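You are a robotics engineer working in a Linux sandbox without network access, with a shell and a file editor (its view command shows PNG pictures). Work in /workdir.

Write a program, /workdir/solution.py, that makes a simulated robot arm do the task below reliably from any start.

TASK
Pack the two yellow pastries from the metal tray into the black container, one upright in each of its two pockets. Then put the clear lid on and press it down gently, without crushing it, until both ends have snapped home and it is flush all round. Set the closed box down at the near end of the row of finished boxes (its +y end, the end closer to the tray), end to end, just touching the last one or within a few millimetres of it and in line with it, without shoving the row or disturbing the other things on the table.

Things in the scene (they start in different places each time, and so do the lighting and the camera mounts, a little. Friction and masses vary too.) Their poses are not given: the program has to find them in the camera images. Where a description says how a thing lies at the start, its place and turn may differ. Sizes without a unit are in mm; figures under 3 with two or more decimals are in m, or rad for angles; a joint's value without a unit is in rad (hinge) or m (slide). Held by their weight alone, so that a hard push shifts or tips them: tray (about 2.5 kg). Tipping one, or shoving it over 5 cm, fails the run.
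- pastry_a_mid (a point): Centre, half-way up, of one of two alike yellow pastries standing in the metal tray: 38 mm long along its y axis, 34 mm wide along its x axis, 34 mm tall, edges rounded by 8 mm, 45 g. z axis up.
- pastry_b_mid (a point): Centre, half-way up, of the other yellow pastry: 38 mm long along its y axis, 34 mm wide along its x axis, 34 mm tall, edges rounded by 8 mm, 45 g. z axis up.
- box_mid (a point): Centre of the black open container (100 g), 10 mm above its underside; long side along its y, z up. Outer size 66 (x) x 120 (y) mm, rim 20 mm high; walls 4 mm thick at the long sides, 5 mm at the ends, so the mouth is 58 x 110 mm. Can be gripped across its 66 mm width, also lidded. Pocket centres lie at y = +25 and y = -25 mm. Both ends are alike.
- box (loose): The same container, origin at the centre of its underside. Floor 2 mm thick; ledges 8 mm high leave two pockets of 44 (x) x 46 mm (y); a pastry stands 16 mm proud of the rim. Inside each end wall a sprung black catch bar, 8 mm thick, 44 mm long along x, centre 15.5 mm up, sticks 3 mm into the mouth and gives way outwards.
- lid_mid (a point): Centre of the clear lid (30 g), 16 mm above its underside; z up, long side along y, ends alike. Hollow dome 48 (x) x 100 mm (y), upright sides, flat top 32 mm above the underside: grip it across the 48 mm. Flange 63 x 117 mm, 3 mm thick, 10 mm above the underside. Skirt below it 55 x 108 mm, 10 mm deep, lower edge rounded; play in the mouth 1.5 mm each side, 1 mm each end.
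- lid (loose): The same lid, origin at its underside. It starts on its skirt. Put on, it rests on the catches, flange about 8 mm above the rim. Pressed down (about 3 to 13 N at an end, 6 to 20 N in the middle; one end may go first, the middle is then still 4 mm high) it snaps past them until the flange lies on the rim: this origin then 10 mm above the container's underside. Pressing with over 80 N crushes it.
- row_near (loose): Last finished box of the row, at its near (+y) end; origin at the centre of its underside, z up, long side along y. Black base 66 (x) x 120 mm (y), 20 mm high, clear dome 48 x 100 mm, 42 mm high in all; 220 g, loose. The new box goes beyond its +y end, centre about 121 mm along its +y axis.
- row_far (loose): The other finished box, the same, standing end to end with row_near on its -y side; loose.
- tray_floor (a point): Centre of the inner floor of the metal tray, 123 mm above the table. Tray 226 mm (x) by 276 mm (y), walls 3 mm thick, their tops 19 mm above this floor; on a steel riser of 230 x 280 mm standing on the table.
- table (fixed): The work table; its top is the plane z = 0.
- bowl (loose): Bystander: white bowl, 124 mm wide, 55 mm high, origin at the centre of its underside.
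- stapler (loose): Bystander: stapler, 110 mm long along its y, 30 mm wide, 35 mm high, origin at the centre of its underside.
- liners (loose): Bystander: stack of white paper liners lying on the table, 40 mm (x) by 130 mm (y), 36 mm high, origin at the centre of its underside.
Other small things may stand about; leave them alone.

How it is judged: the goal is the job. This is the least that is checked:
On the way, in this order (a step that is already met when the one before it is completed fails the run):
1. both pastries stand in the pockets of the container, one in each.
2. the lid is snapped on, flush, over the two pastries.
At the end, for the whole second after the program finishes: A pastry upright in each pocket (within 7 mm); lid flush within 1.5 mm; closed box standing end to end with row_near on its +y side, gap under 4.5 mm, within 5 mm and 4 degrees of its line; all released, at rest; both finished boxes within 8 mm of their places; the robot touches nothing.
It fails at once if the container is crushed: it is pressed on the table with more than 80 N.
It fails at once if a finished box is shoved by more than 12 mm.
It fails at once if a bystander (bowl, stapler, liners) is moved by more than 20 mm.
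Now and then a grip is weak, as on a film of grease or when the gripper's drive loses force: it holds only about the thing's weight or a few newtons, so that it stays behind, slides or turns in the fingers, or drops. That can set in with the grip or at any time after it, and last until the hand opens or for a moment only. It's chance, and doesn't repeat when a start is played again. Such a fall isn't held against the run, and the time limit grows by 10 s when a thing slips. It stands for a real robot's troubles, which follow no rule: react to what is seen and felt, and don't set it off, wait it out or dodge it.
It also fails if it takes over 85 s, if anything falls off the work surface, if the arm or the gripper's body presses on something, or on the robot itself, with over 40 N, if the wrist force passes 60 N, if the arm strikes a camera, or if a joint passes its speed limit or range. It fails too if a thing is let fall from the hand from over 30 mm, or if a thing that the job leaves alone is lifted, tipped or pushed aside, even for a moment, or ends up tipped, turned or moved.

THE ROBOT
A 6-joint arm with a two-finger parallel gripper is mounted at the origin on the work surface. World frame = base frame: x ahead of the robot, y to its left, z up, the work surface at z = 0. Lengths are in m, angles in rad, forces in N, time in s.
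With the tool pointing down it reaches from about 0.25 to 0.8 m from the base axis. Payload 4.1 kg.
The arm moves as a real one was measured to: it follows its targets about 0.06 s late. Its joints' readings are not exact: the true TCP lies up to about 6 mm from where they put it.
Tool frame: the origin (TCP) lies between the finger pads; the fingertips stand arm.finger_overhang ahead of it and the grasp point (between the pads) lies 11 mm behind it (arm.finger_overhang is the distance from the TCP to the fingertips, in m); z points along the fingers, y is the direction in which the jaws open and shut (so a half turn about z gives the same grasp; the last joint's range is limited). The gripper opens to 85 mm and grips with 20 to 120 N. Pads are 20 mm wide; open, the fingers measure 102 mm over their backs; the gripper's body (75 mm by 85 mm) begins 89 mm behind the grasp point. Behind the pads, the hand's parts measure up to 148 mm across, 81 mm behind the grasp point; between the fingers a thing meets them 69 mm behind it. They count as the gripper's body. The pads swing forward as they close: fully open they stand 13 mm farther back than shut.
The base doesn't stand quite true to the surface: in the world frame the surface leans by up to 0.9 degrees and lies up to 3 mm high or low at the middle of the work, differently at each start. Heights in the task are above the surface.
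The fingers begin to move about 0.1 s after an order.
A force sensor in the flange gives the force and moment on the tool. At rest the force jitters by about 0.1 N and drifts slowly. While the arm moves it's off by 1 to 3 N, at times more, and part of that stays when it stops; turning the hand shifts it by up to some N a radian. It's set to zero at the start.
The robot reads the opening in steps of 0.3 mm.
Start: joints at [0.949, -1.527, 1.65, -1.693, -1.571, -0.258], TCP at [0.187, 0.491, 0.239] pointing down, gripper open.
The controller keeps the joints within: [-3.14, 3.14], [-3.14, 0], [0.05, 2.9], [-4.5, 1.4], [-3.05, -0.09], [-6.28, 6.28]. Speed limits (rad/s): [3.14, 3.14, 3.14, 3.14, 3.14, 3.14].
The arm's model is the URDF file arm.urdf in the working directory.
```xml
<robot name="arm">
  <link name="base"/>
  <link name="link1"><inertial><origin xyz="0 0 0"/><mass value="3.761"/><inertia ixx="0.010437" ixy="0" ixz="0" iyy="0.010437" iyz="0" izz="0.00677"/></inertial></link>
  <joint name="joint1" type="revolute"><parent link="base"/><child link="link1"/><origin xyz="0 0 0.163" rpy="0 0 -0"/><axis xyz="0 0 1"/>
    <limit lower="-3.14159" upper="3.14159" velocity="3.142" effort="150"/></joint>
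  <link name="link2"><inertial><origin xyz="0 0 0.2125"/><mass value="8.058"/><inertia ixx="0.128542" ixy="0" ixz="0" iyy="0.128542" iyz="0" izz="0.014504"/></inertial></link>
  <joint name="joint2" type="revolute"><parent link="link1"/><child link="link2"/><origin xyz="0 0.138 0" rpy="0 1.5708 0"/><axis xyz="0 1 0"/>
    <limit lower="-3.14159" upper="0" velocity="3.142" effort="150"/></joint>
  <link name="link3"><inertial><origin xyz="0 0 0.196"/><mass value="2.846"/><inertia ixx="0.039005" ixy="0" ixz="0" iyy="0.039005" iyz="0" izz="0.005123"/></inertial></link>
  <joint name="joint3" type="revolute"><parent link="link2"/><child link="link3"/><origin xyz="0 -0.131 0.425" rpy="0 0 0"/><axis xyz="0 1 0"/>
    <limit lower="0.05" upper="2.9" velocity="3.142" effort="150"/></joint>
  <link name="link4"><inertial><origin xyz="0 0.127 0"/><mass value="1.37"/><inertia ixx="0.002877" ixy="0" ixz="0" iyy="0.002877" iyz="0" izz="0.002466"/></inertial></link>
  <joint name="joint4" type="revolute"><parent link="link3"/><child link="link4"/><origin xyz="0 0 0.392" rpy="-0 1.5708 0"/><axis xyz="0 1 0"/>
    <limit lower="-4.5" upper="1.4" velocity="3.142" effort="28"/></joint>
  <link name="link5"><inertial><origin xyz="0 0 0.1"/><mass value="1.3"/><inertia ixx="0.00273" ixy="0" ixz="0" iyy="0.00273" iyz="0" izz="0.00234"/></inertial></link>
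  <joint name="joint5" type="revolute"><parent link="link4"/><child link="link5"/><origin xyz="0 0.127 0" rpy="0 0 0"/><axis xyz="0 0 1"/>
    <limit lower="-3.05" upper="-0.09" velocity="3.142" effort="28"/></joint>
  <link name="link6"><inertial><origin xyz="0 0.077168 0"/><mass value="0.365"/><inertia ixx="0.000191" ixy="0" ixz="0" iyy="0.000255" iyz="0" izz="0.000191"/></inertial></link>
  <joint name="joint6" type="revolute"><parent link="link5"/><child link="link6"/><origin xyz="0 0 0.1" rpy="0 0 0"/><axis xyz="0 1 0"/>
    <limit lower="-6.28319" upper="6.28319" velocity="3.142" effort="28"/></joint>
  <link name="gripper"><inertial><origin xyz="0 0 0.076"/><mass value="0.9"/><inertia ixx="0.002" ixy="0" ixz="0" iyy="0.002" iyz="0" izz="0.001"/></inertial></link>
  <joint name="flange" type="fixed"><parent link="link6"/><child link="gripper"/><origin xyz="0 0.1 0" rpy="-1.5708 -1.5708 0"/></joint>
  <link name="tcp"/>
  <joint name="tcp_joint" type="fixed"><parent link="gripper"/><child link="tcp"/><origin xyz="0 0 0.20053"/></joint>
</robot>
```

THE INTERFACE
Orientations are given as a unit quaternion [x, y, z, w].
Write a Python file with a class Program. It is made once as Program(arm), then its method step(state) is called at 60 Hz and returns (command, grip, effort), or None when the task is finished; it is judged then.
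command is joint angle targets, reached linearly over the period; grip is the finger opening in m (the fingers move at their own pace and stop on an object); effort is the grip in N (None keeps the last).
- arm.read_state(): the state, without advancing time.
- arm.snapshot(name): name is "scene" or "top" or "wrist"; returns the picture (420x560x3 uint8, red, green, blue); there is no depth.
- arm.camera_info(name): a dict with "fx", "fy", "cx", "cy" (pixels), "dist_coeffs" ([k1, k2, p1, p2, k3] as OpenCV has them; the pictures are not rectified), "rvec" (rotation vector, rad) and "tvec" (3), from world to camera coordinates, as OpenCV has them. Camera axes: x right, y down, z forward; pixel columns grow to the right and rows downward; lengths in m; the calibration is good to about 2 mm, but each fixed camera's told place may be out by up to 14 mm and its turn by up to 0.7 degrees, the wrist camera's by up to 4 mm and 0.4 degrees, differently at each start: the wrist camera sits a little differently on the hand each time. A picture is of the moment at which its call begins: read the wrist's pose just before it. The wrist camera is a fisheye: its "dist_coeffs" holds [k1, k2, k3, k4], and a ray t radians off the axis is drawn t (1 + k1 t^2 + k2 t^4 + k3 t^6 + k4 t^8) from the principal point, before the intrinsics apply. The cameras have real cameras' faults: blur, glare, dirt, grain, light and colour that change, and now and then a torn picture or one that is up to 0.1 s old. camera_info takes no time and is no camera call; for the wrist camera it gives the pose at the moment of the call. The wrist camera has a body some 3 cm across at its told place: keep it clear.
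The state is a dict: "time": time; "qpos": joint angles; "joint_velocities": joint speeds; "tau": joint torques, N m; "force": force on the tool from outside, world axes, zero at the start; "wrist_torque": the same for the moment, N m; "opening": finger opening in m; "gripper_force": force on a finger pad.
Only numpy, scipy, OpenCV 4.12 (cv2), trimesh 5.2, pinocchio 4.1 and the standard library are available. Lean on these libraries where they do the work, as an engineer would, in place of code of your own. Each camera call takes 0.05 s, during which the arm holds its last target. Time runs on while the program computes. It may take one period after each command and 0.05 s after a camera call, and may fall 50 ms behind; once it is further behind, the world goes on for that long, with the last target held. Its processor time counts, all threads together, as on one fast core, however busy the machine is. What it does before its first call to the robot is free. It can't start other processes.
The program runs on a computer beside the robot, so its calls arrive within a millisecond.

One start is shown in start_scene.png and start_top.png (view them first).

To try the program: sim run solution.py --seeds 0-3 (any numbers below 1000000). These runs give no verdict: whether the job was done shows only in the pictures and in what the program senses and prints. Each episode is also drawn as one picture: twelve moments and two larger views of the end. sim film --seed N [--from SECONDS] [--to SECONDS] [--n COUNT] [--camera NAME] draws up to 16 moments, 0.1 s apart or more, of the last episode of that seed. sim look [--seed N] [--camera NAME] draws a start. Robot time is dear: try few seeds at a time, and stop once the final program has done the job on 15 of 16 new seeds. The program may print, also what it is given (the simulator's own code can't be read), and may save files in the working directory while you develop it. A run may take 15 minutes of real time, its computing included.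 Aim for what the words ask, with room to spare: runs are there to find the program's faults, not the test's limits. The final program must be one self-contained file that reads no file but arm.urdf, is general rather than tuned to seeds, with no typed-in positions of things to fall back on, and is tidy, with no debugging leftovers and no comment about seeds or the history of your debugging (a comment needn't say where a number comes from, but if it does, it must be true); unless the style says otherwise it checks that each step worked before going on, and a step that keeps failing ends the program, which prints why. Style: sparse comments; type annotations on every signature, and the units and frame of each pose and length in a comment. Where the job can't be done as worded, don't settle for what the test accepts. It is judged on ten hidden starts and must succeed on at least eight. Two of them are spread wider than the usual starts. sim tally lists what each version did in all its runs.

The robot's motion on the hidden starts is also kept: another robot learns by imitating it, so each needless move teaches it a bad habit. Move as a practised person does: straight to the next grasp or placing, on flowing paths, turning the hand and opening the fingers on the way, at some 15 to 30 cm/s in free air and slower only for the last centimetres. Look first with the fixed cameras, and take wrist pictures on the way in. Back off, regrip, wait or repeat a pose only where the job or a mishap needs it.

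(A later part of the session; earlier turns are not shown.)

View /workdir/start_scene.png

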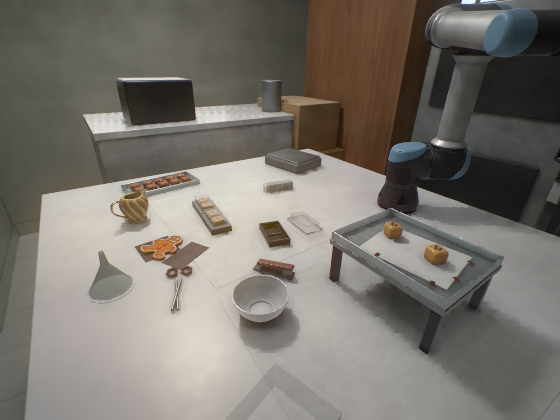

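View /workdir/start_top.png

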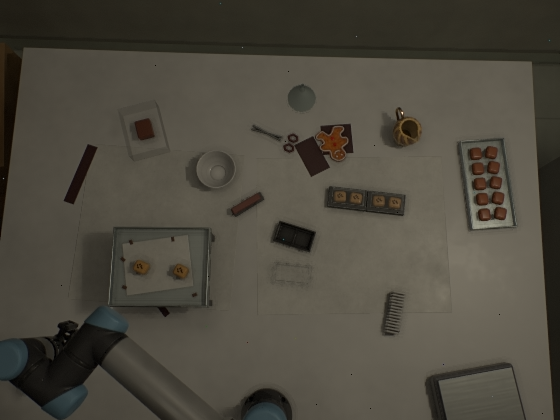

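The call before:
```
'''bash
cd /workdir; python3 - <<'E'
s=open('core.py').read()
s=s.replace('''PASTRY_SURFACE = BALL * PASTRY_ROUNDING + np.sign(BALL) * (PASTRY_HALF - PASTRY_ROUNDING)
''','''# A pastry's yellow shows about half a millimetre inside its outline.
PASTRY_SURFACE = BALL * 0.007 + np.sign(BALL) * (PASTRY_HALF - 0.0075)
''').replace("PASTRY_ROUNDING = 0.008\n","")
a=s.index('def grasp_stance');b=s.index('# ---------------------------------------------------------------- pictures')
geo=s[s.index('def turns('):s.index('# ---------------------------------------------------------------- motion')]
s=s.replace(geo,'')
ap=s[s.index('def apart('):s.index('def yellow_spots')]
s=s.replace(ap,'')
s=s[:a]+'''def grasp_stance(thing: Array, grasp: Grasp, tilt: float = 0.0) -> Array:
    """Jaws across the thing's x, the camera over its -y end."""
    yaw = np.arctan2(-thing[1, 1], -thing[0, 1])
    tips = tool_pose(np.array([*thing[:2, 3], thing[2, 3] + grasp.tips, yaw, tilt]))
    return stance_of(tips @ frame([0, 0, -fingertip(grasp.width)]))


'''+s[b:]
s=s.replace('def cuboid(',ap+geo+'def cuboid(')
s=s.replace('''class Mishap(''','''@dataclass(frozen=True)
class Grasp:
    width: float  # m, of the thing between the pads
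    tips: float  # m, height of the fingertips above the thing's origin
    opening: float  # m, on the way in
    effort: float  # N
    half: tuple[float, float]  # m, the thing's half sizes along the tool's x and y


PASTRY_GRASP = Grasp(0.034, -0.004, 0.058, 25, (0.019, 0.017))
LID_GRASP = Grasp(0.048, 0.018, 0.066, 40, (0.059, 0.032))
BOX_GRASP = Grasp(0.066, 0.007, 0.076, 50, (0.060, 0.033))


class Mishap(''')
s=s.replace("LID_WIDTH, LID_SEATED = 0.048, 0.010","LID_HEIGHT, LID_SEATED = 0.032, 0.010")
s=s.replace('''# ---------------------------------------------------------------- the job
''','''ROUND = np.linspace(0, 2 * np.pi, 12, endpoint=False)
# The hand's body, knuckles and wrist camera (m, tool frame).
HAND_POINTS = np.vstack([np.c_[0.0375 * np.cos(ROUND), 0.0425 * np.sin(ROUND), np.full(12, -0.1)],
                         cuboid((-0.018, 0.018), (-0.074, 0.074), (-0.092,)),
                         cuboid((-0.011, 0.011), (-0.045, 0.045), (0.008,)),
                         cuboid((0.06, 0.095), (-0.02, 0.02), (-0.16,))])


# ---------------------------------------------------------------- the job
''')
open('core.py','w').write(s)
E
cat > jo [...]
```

```text
flange [-0.71 -0.34  0.41 -0.44] dome [-0.79  1.87 -0.15  0.29] [ 0.15 -0.06 -1.91]
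flange [ 0.04 -0.79 -1.37 -0.94] dome [ 0.29  1.83 -1.65  0.65] [ 0.09 -0.   -2.56]
flange [-0.25 -0.84  0.81  0.01] dome [-0.41  1.52  1.51  1.45] [ 0.43 -0.   -3.87]
flange [-0.02 -0.96  0.63  0.29] dome [0.72 1.2  1.26 0.19] [ 0.32  0.02 -3.37]
seed 0: ran (28.98 s)
  peaks (forces smoothed over 0.04 s; joint_speed as a share of its limit): {'wrist_N': 32.54, 'joint_speed': 0.54}
  printed:
    0.00 pads [187.8 487.4 240. ] 69.3 q=0.55 [-2.6  2.1 -0.8] [-0.  -0.  -0.2]
    0.00 spots [(0.41, array([452., 359.])), (0.39, array([419., 461.]))]
    1.40 rows [0.102, 0.047, 0.009, 0.006]
    2.00 boxes [np.float64(0.701), np.float64(0.023), np.float64(0.017), np.float64(0.016), np.float64(0.014), np.float64(0.139), np.float64(0.014), np.float64(0.136)]
    2.27 the pastry [403.5 463.  140. ] -18.9 q=0.47 [-1.8  1.   0. ] [  0.   -0.  -33.9]
    2.27 take tilt=0.0 aside=0.0 room=0.000
    2.78 lid? False [(6, [470, -15]), (4, [657, 227]), (1, [633, 298])]
    3.18 grip 32.5 26.1
    3.40 lid? False [(5, [465, -34]), (2, [334, 226]), (2, [481, 231]), (2, [284, -686])]
    3.52 other [439.  359.1 140. ] 22.0 q=0.50 [ 2.5 -2.   0. ] [ 0.  0. 22.]
    6.38 held [ 395.5 -252.1   81.7] -25.0 q=0.34 [ 0.  -0.2 -2. ] [ 0. -0. -0.]
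    6.47 the container [ 419.8 -228.9   -1.8] -22.1 q=0.50 [12.2  5.9 -1.8] [0.  0.  2.9]
    7.07 lid? True []
    7.88 lower True 2.8
    8.67 the container [ 421.3 -225.8   -2.3] -22.5 q=0.41 [ 0.2  3.4 -0.5] [ 0.  -0.  -0.4]
    8.67 packed 0.51 [ 410.9 -252.7   16.7] -22.6 q=0.35 [ 0.8 -3.8  0. ] [ 0.  -0.  -0.1]
    11.57 the pastry [438.2 361.1 140. ] 22.3 q=0.51 [0.6 2.1 0. ] [  0.   -0.  -14.7]
    11.57 take tilt=0.0 aside=0.0 room=0.000
    12.28 lid? True [(0, [177, 145]), (0, [176, 183]), (0, [24, 136]), (0, [119, 134])]
    12.40 grip 32.5 26.4
    15.07 held [ 430.7 -203.1   77.4] -22.5 q=0.52 [-0.  -0.3 -4.1] [-0. -0.  0.]
    15.15 the container [ 421.4 -223.7   -2.8] -21.9 q=0.62 [-0.7  2.1 -0.7] [0.  0.  0.6]
    15.97 lower True 12.6
    16.67 the container [ 419.  -229.4   -2. ] -22.1 q=0.64 [-0.  -6.2  0.3] [ 0.  -0.  -0.2]
    16.67 packed 0.51 [ 431.4 -200.3   17. ] -23.2 q=0.36 [0.5 6.6 0. ] [ 0.  -0.  -1.1]
    While packing a pastry: the pastry does not stand in its pocket.
    17.48 fallen? [(0.12, array([ 433.6, -200.4,   17.9])), (0.0, array([ 349.6, -317.4,   17.9])), (0.0, array([ 601.6, -230.4,   17.9]))]
    18.27 the container [ 419.2 -229.1   -1.9] -21.9 q=0.60 [0.  0.4 0.3] [0.  0.  0.2]
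    18.27 packed 0.53 [ 430.4 -200.1   17.1] -22.6 q=0.58 [-0.4  6.1  0. ] [ 0.  -0.  -0.7]
    19.47 the lid [476.  -19.5  -1.7] -2.1 q=0.46 [ 5.5 -4.4  0.3] [ 0.  -0.  -2.1]
    19.47 take tilt=0.0 aside=0.0 room=0.256
    20.35 grip 45.5 40.2
    21.78 hold [ 420.2 -230.    47.1] -21.8 q=0.46 [ 1.3 -0.4 -0.4] [-0.  -0.   0.1]
    21.88 box lid [ 419.8 -227.7   -3.5] -21.8 q=0.47 [ 0.1  1.5 -1.5] [0.  0.  0.1]
    22.87 lower True 17.7
    23.22 the lid [ 419.1 -228.4   -2.5] -22.1 q=0.65 [-0.4 -0.1 -4.5] [-0.5  0.  -0.2]
    23.22 take tilt=0.0 aside=0.0 room=0.436
    23.97 grip 62.9 51.0
    While adding the box to the row: the hand knocked against something.
    25.52 hold [ 629.4 -225.4   41.8] -20.0 q=0.54 [ 0.6 -0.  -0.9] [ 0.  0. -0.]
    25.62 the row [ 582.9 -355.8   -5.9] -18.8 q=0.68 [ 1.4 -2.3 -3.9] [0.  0.  1.2]
    26.62 lower True 11.7
    27.67 the row [ 583.  -355.7   -6.4] -18.6 q=0.74 [ 0.   0.1 -0.5] [0.  0.  0.2]
    27.68 the box [ 622.3 -240.6   -4.1] -18.8 q=0.72 [0.5 1.6 2.3] [ 0.  -0.  -0.2]
seed 1: ran (31.58 s)
  peaks (forces smoothed over 0.04 s; joint_speed as a share of its limit): {'wrist_N': 33.12, 'joint_speed': 0.55}
  printed:
    0.00 pads [184.4 489.  239.1] 69.3 q=0.62 [-2.4 -1.7  0.1] [ 0.  -0.  -0.1]
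    0.00 spots [(0.35, array([401., 488.])), (0.27, array([422., 389.]))]
    1.40 rows [0.07, 0.025, 0.023, 0.019]
    2.00 boxes [np.float64(0.77), np.float64(0.051), np.float64(0.017), np.float64(0.017), np.float64(0.017), np.float64(0.016), np.float64(0.016), np.float64(0.016)]
    2.27 the pastry [410.3 468.9 140. ] 22.3 q=0.45 [ 0.7 -4.4  0. ] [0.  0.  7.3]
    2.27 take tilt=0.0 aside=0.0 room=0.000
    2.78 lid? False [(15, [506, -54])]
    3.22 grip 32.5 25.8
    3.40 lid? False [(4, [540, -45]), (0, [322, -346])]
    3.52 other [430.8 373.  140. ] 14.4 q=0.66 [-0.5  3.1  0. ] [ 0.   0.  14.4]
    5.27 held [482.3 106.9  86.4] -0.0 q=0.41 [ 0.  -1.   3.5] [-0.  0. -0.]
    5.35 the container [482.1 134.1  -3.2] -0.1 q=0.28 [-0.2  1.2 -3.2] [ 0.  -0.  -0.1]
    5.98 lid? True [(18, [506, -59]), (0, [253, 147])]
    6.05 lower True 20.4
    While packing a pastry: the pastry did not go into its pocket.
    7.60 held [482.  109.3  80.3] -0.1 q=0.47 [-0.   0.2  0.5] [-0.  0. -0.]
    7.68 the container [482.1 134.7  -3. ] -0.2 q=0.40 [0.  0.6 0.2] [ 0.  -0.  -0.1]
    8.35 lower True 19.4
    While packing a pastry: the pastry did not go into its pocket.
    9.90 held [482.  111.   78.4] -0.2 q=0.41 [-0.   1.3 -1.8] [0. 0. 0.]
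    9.98 the container [482.5 135.6  -7.2] 0.1 q=0.41 [ 0.4  0.9 -4.1] [0.  0.  0.2]
    10.68 lower True 17.0
    11.37 the container [485.  128.2  -9.7] -0.6 q=0.27 [ 2.4 -7.4 -6.5] [ 0.  -0.  -0.6]
    While packing a pastry: cannot make out the container.
    12.22 fallen? [(0.11, array([482.5, 119.6,  16.8])), (0.0, array([242.5, 203.6,  16.8])), (0.0, array([329.5, 134.6,  16.8]))]
    12.97 the container [482.2 132.   -2.5] -0.2 q=0.54 [-0.3 -3.5  0.7] [ 0.  -0.  -0.2]
    12.97 packed 0.57 [483.4 112.8  16.5] 2.1 q=0.46 [1.2 5.8 0. ] [0.  0.  2.2]
    14.63 the pastry [431.4 371.9 140. ] 17.6 q=0.40 [-0.  -1.2  0. ] [  0.   -0.  -11.8]
    14.63 take tilt=0.0 aside=0.0 room=0.000
    15.23 lid? True []
    15.47 grip 32.5 25.9
    17.03 held [482.3 157.8  77.7] -0.2 q=0.48 [ 0.   0.9 -2.3] [-0. -0.  0.]
    17.12 the container [482.1 131.3  -2.4] -0.1 q=0.58 [-0.2 -0.7  0.7] [0. 0. 0.]
    18.15 lower True 8.8
    18.88 the container [482.1 131.1  -2.3] -0.5 q=0.58 [ 0.1 -0.1  0.7] [ 0.  -0.  -0.3]
    18.88 packed 0.55 [483.  156.8  16.7] -0.2 q=0.38 [0.6 0.7 0. ] [0.  0.  0.2]
    20.25 the lid [507.5 -59.5  -2.3] 5.1 q=0.50 [ 1.  -0.6  0.4] [ 0.  -0.  -0.4]
    20.25 take tilt=0.0 aside=0.0 room=0.318
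    21.12 grip 45.5 40.3
    22.47 hold [482.1 131.3  45.1] -0.3 q=0.58 [-0.   0.  -1.5] [ 0.  -0.   0.1]
    22.57 box lid [482.7 133.3  -4.5] -0.4 q=0.44 [ 0.5  2.1 -1.7] [0. 0. 0.]
    23.00 box lid [481.7 133.3  -4. ] 0.1 q=0.43 [-0.5  2.2 -1.2] [0.  0.  0.6]
    24.15 lower True 13.5
    24.50 the lid [483.3 131.7  -0.9] -0.2 q=0.62 [ 1.2 -1.6 -2.2] [-1.8 -0.  -0.1]
    24.50 take tilt=0.0 aside=0.0 room=0.124
    25.23 grip 62.7 50.8
    While adding the box to the row: the hand knocked against something.
    27.37 hold [ 487.2 -241.7   43.8] 9.9 q=0.34 [1.2 0.3 1.5] [-0.   0.  -0.1]
    27.57 swung [ 485.7 -243.5   28.4] 9.5 q=0.45 [ -0.6  -1.1 -13.9] [-6.  -0.  -0.4]
    27.60 the row [ 516.  -388.    -5.6] 7.3 q=0.56 [  3.9 -12.6  -2.9] [ 0.  -0.  -2.7]
    29.17 lower True 4.9
    30.27 the row [ 516.5 -389.2   -5.9] 7.5 q=0.63 [ 0.4 -1.3 -0.3] [0.  0.  0.1]
    30.28 the box [ 502.5 -266.6    0. ] 7.6 q=0.51 [2.  3.4 6. ] [0.  0.  0.2]
seed 2: ran (31.67 s)
  peaks (forces smoothed over 0.04 s; joint_speed as a share of its limit): {'wrist_N': 31.35, 'joint_speed': 0.54}
  printed:
    0.00 pads [187.5 487.1 239.3] 69.0 q=0.41 [-3.   1.9 -0.1] [0.  0.  0.2]
    0.00 spots [(0.41, array([407., 320.])), (0.4, array([377., 422.]))]
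    1.40 rows [0.11, 0.046, 0.036, 0.004]
    2.00 boxes [np.float64(0.602), np.float64(0.201), np.float64(0.023), np.float64(0.224), np.float64(0.021), np.float64(0.02), np.float64(0.192), np.float64(0.019)]
    2.27 the pastry [360.7 423.6 140. ] -14.5 q=0.42 [-1.2  0.5  0. ] [  0.   -0.  -29.5]
    2.27 take tilt=0.0 aside=0.0 room=0.000
    2.78 lid? False [(14, [535, 130]), (2, [657, 288]), (2, [274, 192]), (1, [613, 138])]
    3.15 grip 32.8 25.9
    3.40 lid? False [(10, [538, 148]), (3, [689, 125]), (3, [738, 104]), (2, [705, 155])]
    While packing a pastry: it slipped in the fingers.
    3.52 other [390.5 320.6 140. ] -21.9 q=0.40 [-0.2 -1.   0. ] [  0.   -0.  -21.9]
    4.75 fallen? [(0.06, array([358.9, 426.6, 140. ])), (0.0, array([391.9, 354.6, 140. ])), (0.0, array([475.9, 180.6,  20. ])), (0.0, array([121.9, 603.6,  20. ])), (0.0, array([598.9, 312.6,  20. ]))]
    5.68 fallen? [(0.1, array([364.9, 426.6, 140. ])), (0.0, array([400.9, 360.6, 140. ])), (0.0, array([595.9, 351.6,  20. ])), (0.0, array([598.9, 468.6,  20. ])), (0.0, array([169.9, 633.6,  20. ]))]
    6.75 the pastry [360.6 423.5 140. ] -12.3 q=0.46 [-5.  -1.9  0. ] [  0.   -0.  -27.3]
    6.75 take tilt=0.0 aside=0.0 room=0.000
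    7.88 grip 32.8 25.7
    10.72 held [ 584.3 -142.8   87.8] 25.0 q=0.47 [ 0.  -1.8  4.7] [0. 0. 0.]
    10.80 the container [ 574.9 -116.    -4.8] 18.5 q=0.46 [ 2.8  1.3 -4.8] [ 0.  -0.  -6.5]
    11.40 lid? True []
    11.57 lower True 18.3
    12.23 the container [ 574.6 -115.6   -5.2] 18.8 q=0.35 [-0.2  0.5 -0.4] [0.  0.  0.3]
    12.23 packed 0.48 [ 582.2 -138.1   13.8] 18.2 q=0.33 [0.1 1.3 0. ] [ 0.  -0.  -0.5]
    14.75 the pastry [389.4 320.6 140. ] -21.4 q=0.38 [-1.2 -0.1  0. ] [  0.   -0.  -14.5]
    14.75 take tilt=0.0 aside=0.0 room=0.000
    15.43 lid? True [(31, [527, 127]), (0, [532, 177]), (0, [434, 91]), (0, [272, 171])]
    15.58 grip 32.5 25.9
    17.87 held [566.2 -91.3  75.9] 18.8 q=0.45 [ 0.   0.8 -2.1] [-0.  0. -0.]
    17.95 the container [ 575.8 -118.9   -6.1] 18.4 q=0.60 [ 0.1 -3.5 -1.1] [ 0.  -0.  -0.3]
    19.50 lower False 0.4
    20.30 the container [ 575.8 -118.9   -5.3] 18.4 q=0.56 [ 0. -0. -0.] [ 0.  -0.  -0.1]
    20.30 packed 0.46 [568.2 -94.4  13.7] 14.7 q=0.38 [0.5 0.7 0. ] [ 0.  -0.  -3.7]
    21.72 the lid [529.4 128.   -5.1] -5.3 q=0.51 [1.6 0.4 0.2] [0.  0.  0.2]
    21.72 take tilt=0.0 aside=0.0 room=0.087
    22.58 grip 45.5 41.2
    24.15 hold [ 576.1 -118.8   42.7] 17.8 q=0.52 [ 0.4  0.1 -1. ] [-0.   0.  -0.5]
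    24.25 box lid [ 575.6 -117.4   -6.7] 18.4 q=0.46 [ 0.3  1.5 -1.4] [0.  0.  0.1]
    24.67 box lid [ 575.3 -117.2   -7.7] 18.5 q=0.36 [ 0.1  1.8 -2.5] [0.  0.  0.1]
    26.00 lower True 10.6
    26.35 the lid [ 576.8 -117.7   -4. ] 18.9 q=0.60 [ 1.2 -0.8 -2.8] [-0.1 -0.   0.5]
    26.35 take tilt=0.0 aside=0.0 room=0.337
    27.03 grip 62.7 53.2
    While adding the box to the row: the hand knocked against something.
    28.27 hold [ 643.1 -213.9   37.8] -19.8 q=0.53 [ 0.8  0.1 -1.5] [-0.   0.   0.2]
    28.37 the row [ 596.2 -347.7  -11.1] -19.4 q=0.59 [ 2.4 -5.7 -5.8] [0.  0.  0.6]
    29.32 lower True 13.7
    30.35 the row [ 596.2 -347.3  -10.3] -19.5 q=0.69 [-0.2  0.4  0.7] [ 0.  -0.  -0.1]
    30.37 the box [ 636.8 -232.7   -6.2] -19.6 q=0.62 [-0.   1.5  4.2] [ 0.  -0.  -0.1]
seed 3: ran (23.82 s)
  peaks (forces smoothed over 0.04 s; joint_speed as a share of its limit): {'wrist_N': 35.13, 'joint_speed': 0.49}
  printed:
    0.00 pads [187.5 489.8 240.4] 69.1 q=0.58 [-0.5  1.  -1.2] [-0.   0.   0.1]
    0.00 spots [(0.37, array([581., 314.])), (0.37, array([530., 221.]))]
    1.40 rows [0.086, 0.04, 0.033, 0.032]
    2.00 boxes [np.float64(0.401), np.float64(0.022), np.float64(0.019), np.float64(0.017), np.float64(0.066), np.float64(0.014), np.float64(0.014)]
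    2.30 the pastry [583.9 333.  140. ] -0.9 q=0.37 [ 5.5 -8.2  0. ] [  0.   -0.  -15.9]
    2.30 take tilt=0.0 aside=0.0 room=0.000
    2.78 lid? False [(14, [515, -178]), (4, [427, 473]), (1, [396, 445]), (1, [283, 459])]
    3.17 grip 32.5 25.9
    3.40 lid? False [(6, [528, -184]), (1, [574, -396]), (1, [415, -420]), (1, [388, -443])]
    3.52 other [532.1 239.7 140. ] -30.9 q=0.29 [-0.8 -0.2  0. ] [  0.   -0.  -30.9]
    5.27 held [531.4 -50.3  78.8] 20.0 q=0.24 [-0.   0.8 -4.1] [0. 0. 0.]
    5.35 the container [517.8 -31.1  -6.3] 20.1 q=0.50 [-6.3 -1.7 -6.3] [0.  0.  0.1]
    5.97 lid? True [(18, [513, -195])]
    6.10 lower True 17.9
    6.77 the container [521.1 -26.7 -13.8] 18.7 q=0.42 [ 4.6  3.1 -7.5] [ 0.  -0.  -1.4]
    6.77 packed 0.54 [524.8 -52.2   5.2] 18.0 q=0.26 [-4.6 -0.3  0. ] [ 0.  -0.  -0.7]
    8.62 the pastry [530.5 236.4 140. ] -18.8 q=0.32 [-3.3 -2.8  0. ] [  0.   -0.  -33.8]
    8.62 take tilt=0.0 aside=0.0 room=0.000
    9.23 lid? True [(0, [336, 183])]
    9.53 grip 32.8 25.2
    11.15 held [512.4  -1.5  69.3] 18.7 q=0.42 [ 0.   1.7 -4.3] [-0. -0.  0.]
    11.23 the container [518.8 -33.5  -6.4] 19.5 q=0.58 [-4.3 -5.7  3.7] [0.  0.  0.8]
    12.20 lower True 9.4
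    12.93 the container [518.7 -33.4  -5.8] 19.5 q=0.56 [-0.1  0.1  0.5] [0. 0. 0.]
    12.93 packed 0.56 [510.5  -9.4  13.2] 14.9 q=0.36 [0.3 0.3 0. ] [ 0.  -0.  -4.6]
    14.18 the lid [ 517.7 -196.2   -7.1] -5.9 q=0.48 [ 3.9 -0.2 -0.7] [ 0.  -0.  -0.1]
    14.18 take tilt=0.0 aside=0.0 room=0.325
    15.07 grip 45.5 41.3
    16.32 hold [518.5 -33.5  42.5] 19.7 q=0.62 [-0.3 -0.2 -0.4] [0.  0.  0.1]
    16.42 box lid [518.6 -31.2  -8.2] 19.5 q=0.42 [ 0.6  2.1 -1.9] [ 0.  -0.  -0.1]
    16.85 box lid [518.1 -31.3  -7.9] 19.7 q=0.41 [ 0.1  2.2 -1.6] [0.  0.  0.2]
    18.03 lower True 12.9
    18.38 the lid [519.9 -31.3  -4.7] 19.5 q=0.66 [ 1.4 -0.6 -2.3] [-0.   0.  -0.1]
    18.38 take tilt=0.0 aside=0.0 room=0.151
    19.08 grip 62.7 51.3
    While adding the box to the row: the hand knocked against something.
    20.32 hold [ 563.7 -147.3   35.3] 25.5 q=0.45 [ 0.3 -0.3 -3.6] [0.  0.  0.5]
    20.42 the row [ 628.7 -273.8   -7.5] 23.9 q=0.76 [ 5.5 -6.4 -1.2] [ 0.  -0.  -1.1]
    21.43 lower True 12.0
    22.50 the row [ 628.7 -273.8   -8. ] 23.7 q=0.79 [-0.   0.  -0.5] [ 0.  -0.  -0.2]
    22.52 the box [ 579.7 -162.1   -4.5] 23.3 q=0.63 [0.1 2.  3.5] [ 0.  -0.  -0.5]
seed 0 drawn, picture: /workdir/pics/film_30_0.png
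seed 1 drawn, picture: /workdir/pics/film_30_1.png
seed 2 drawn, picture: /workdir/pics/film_30_2.png
seed 3 drawn, picture: /workdir/pics/film_30_3.png
4 run
```

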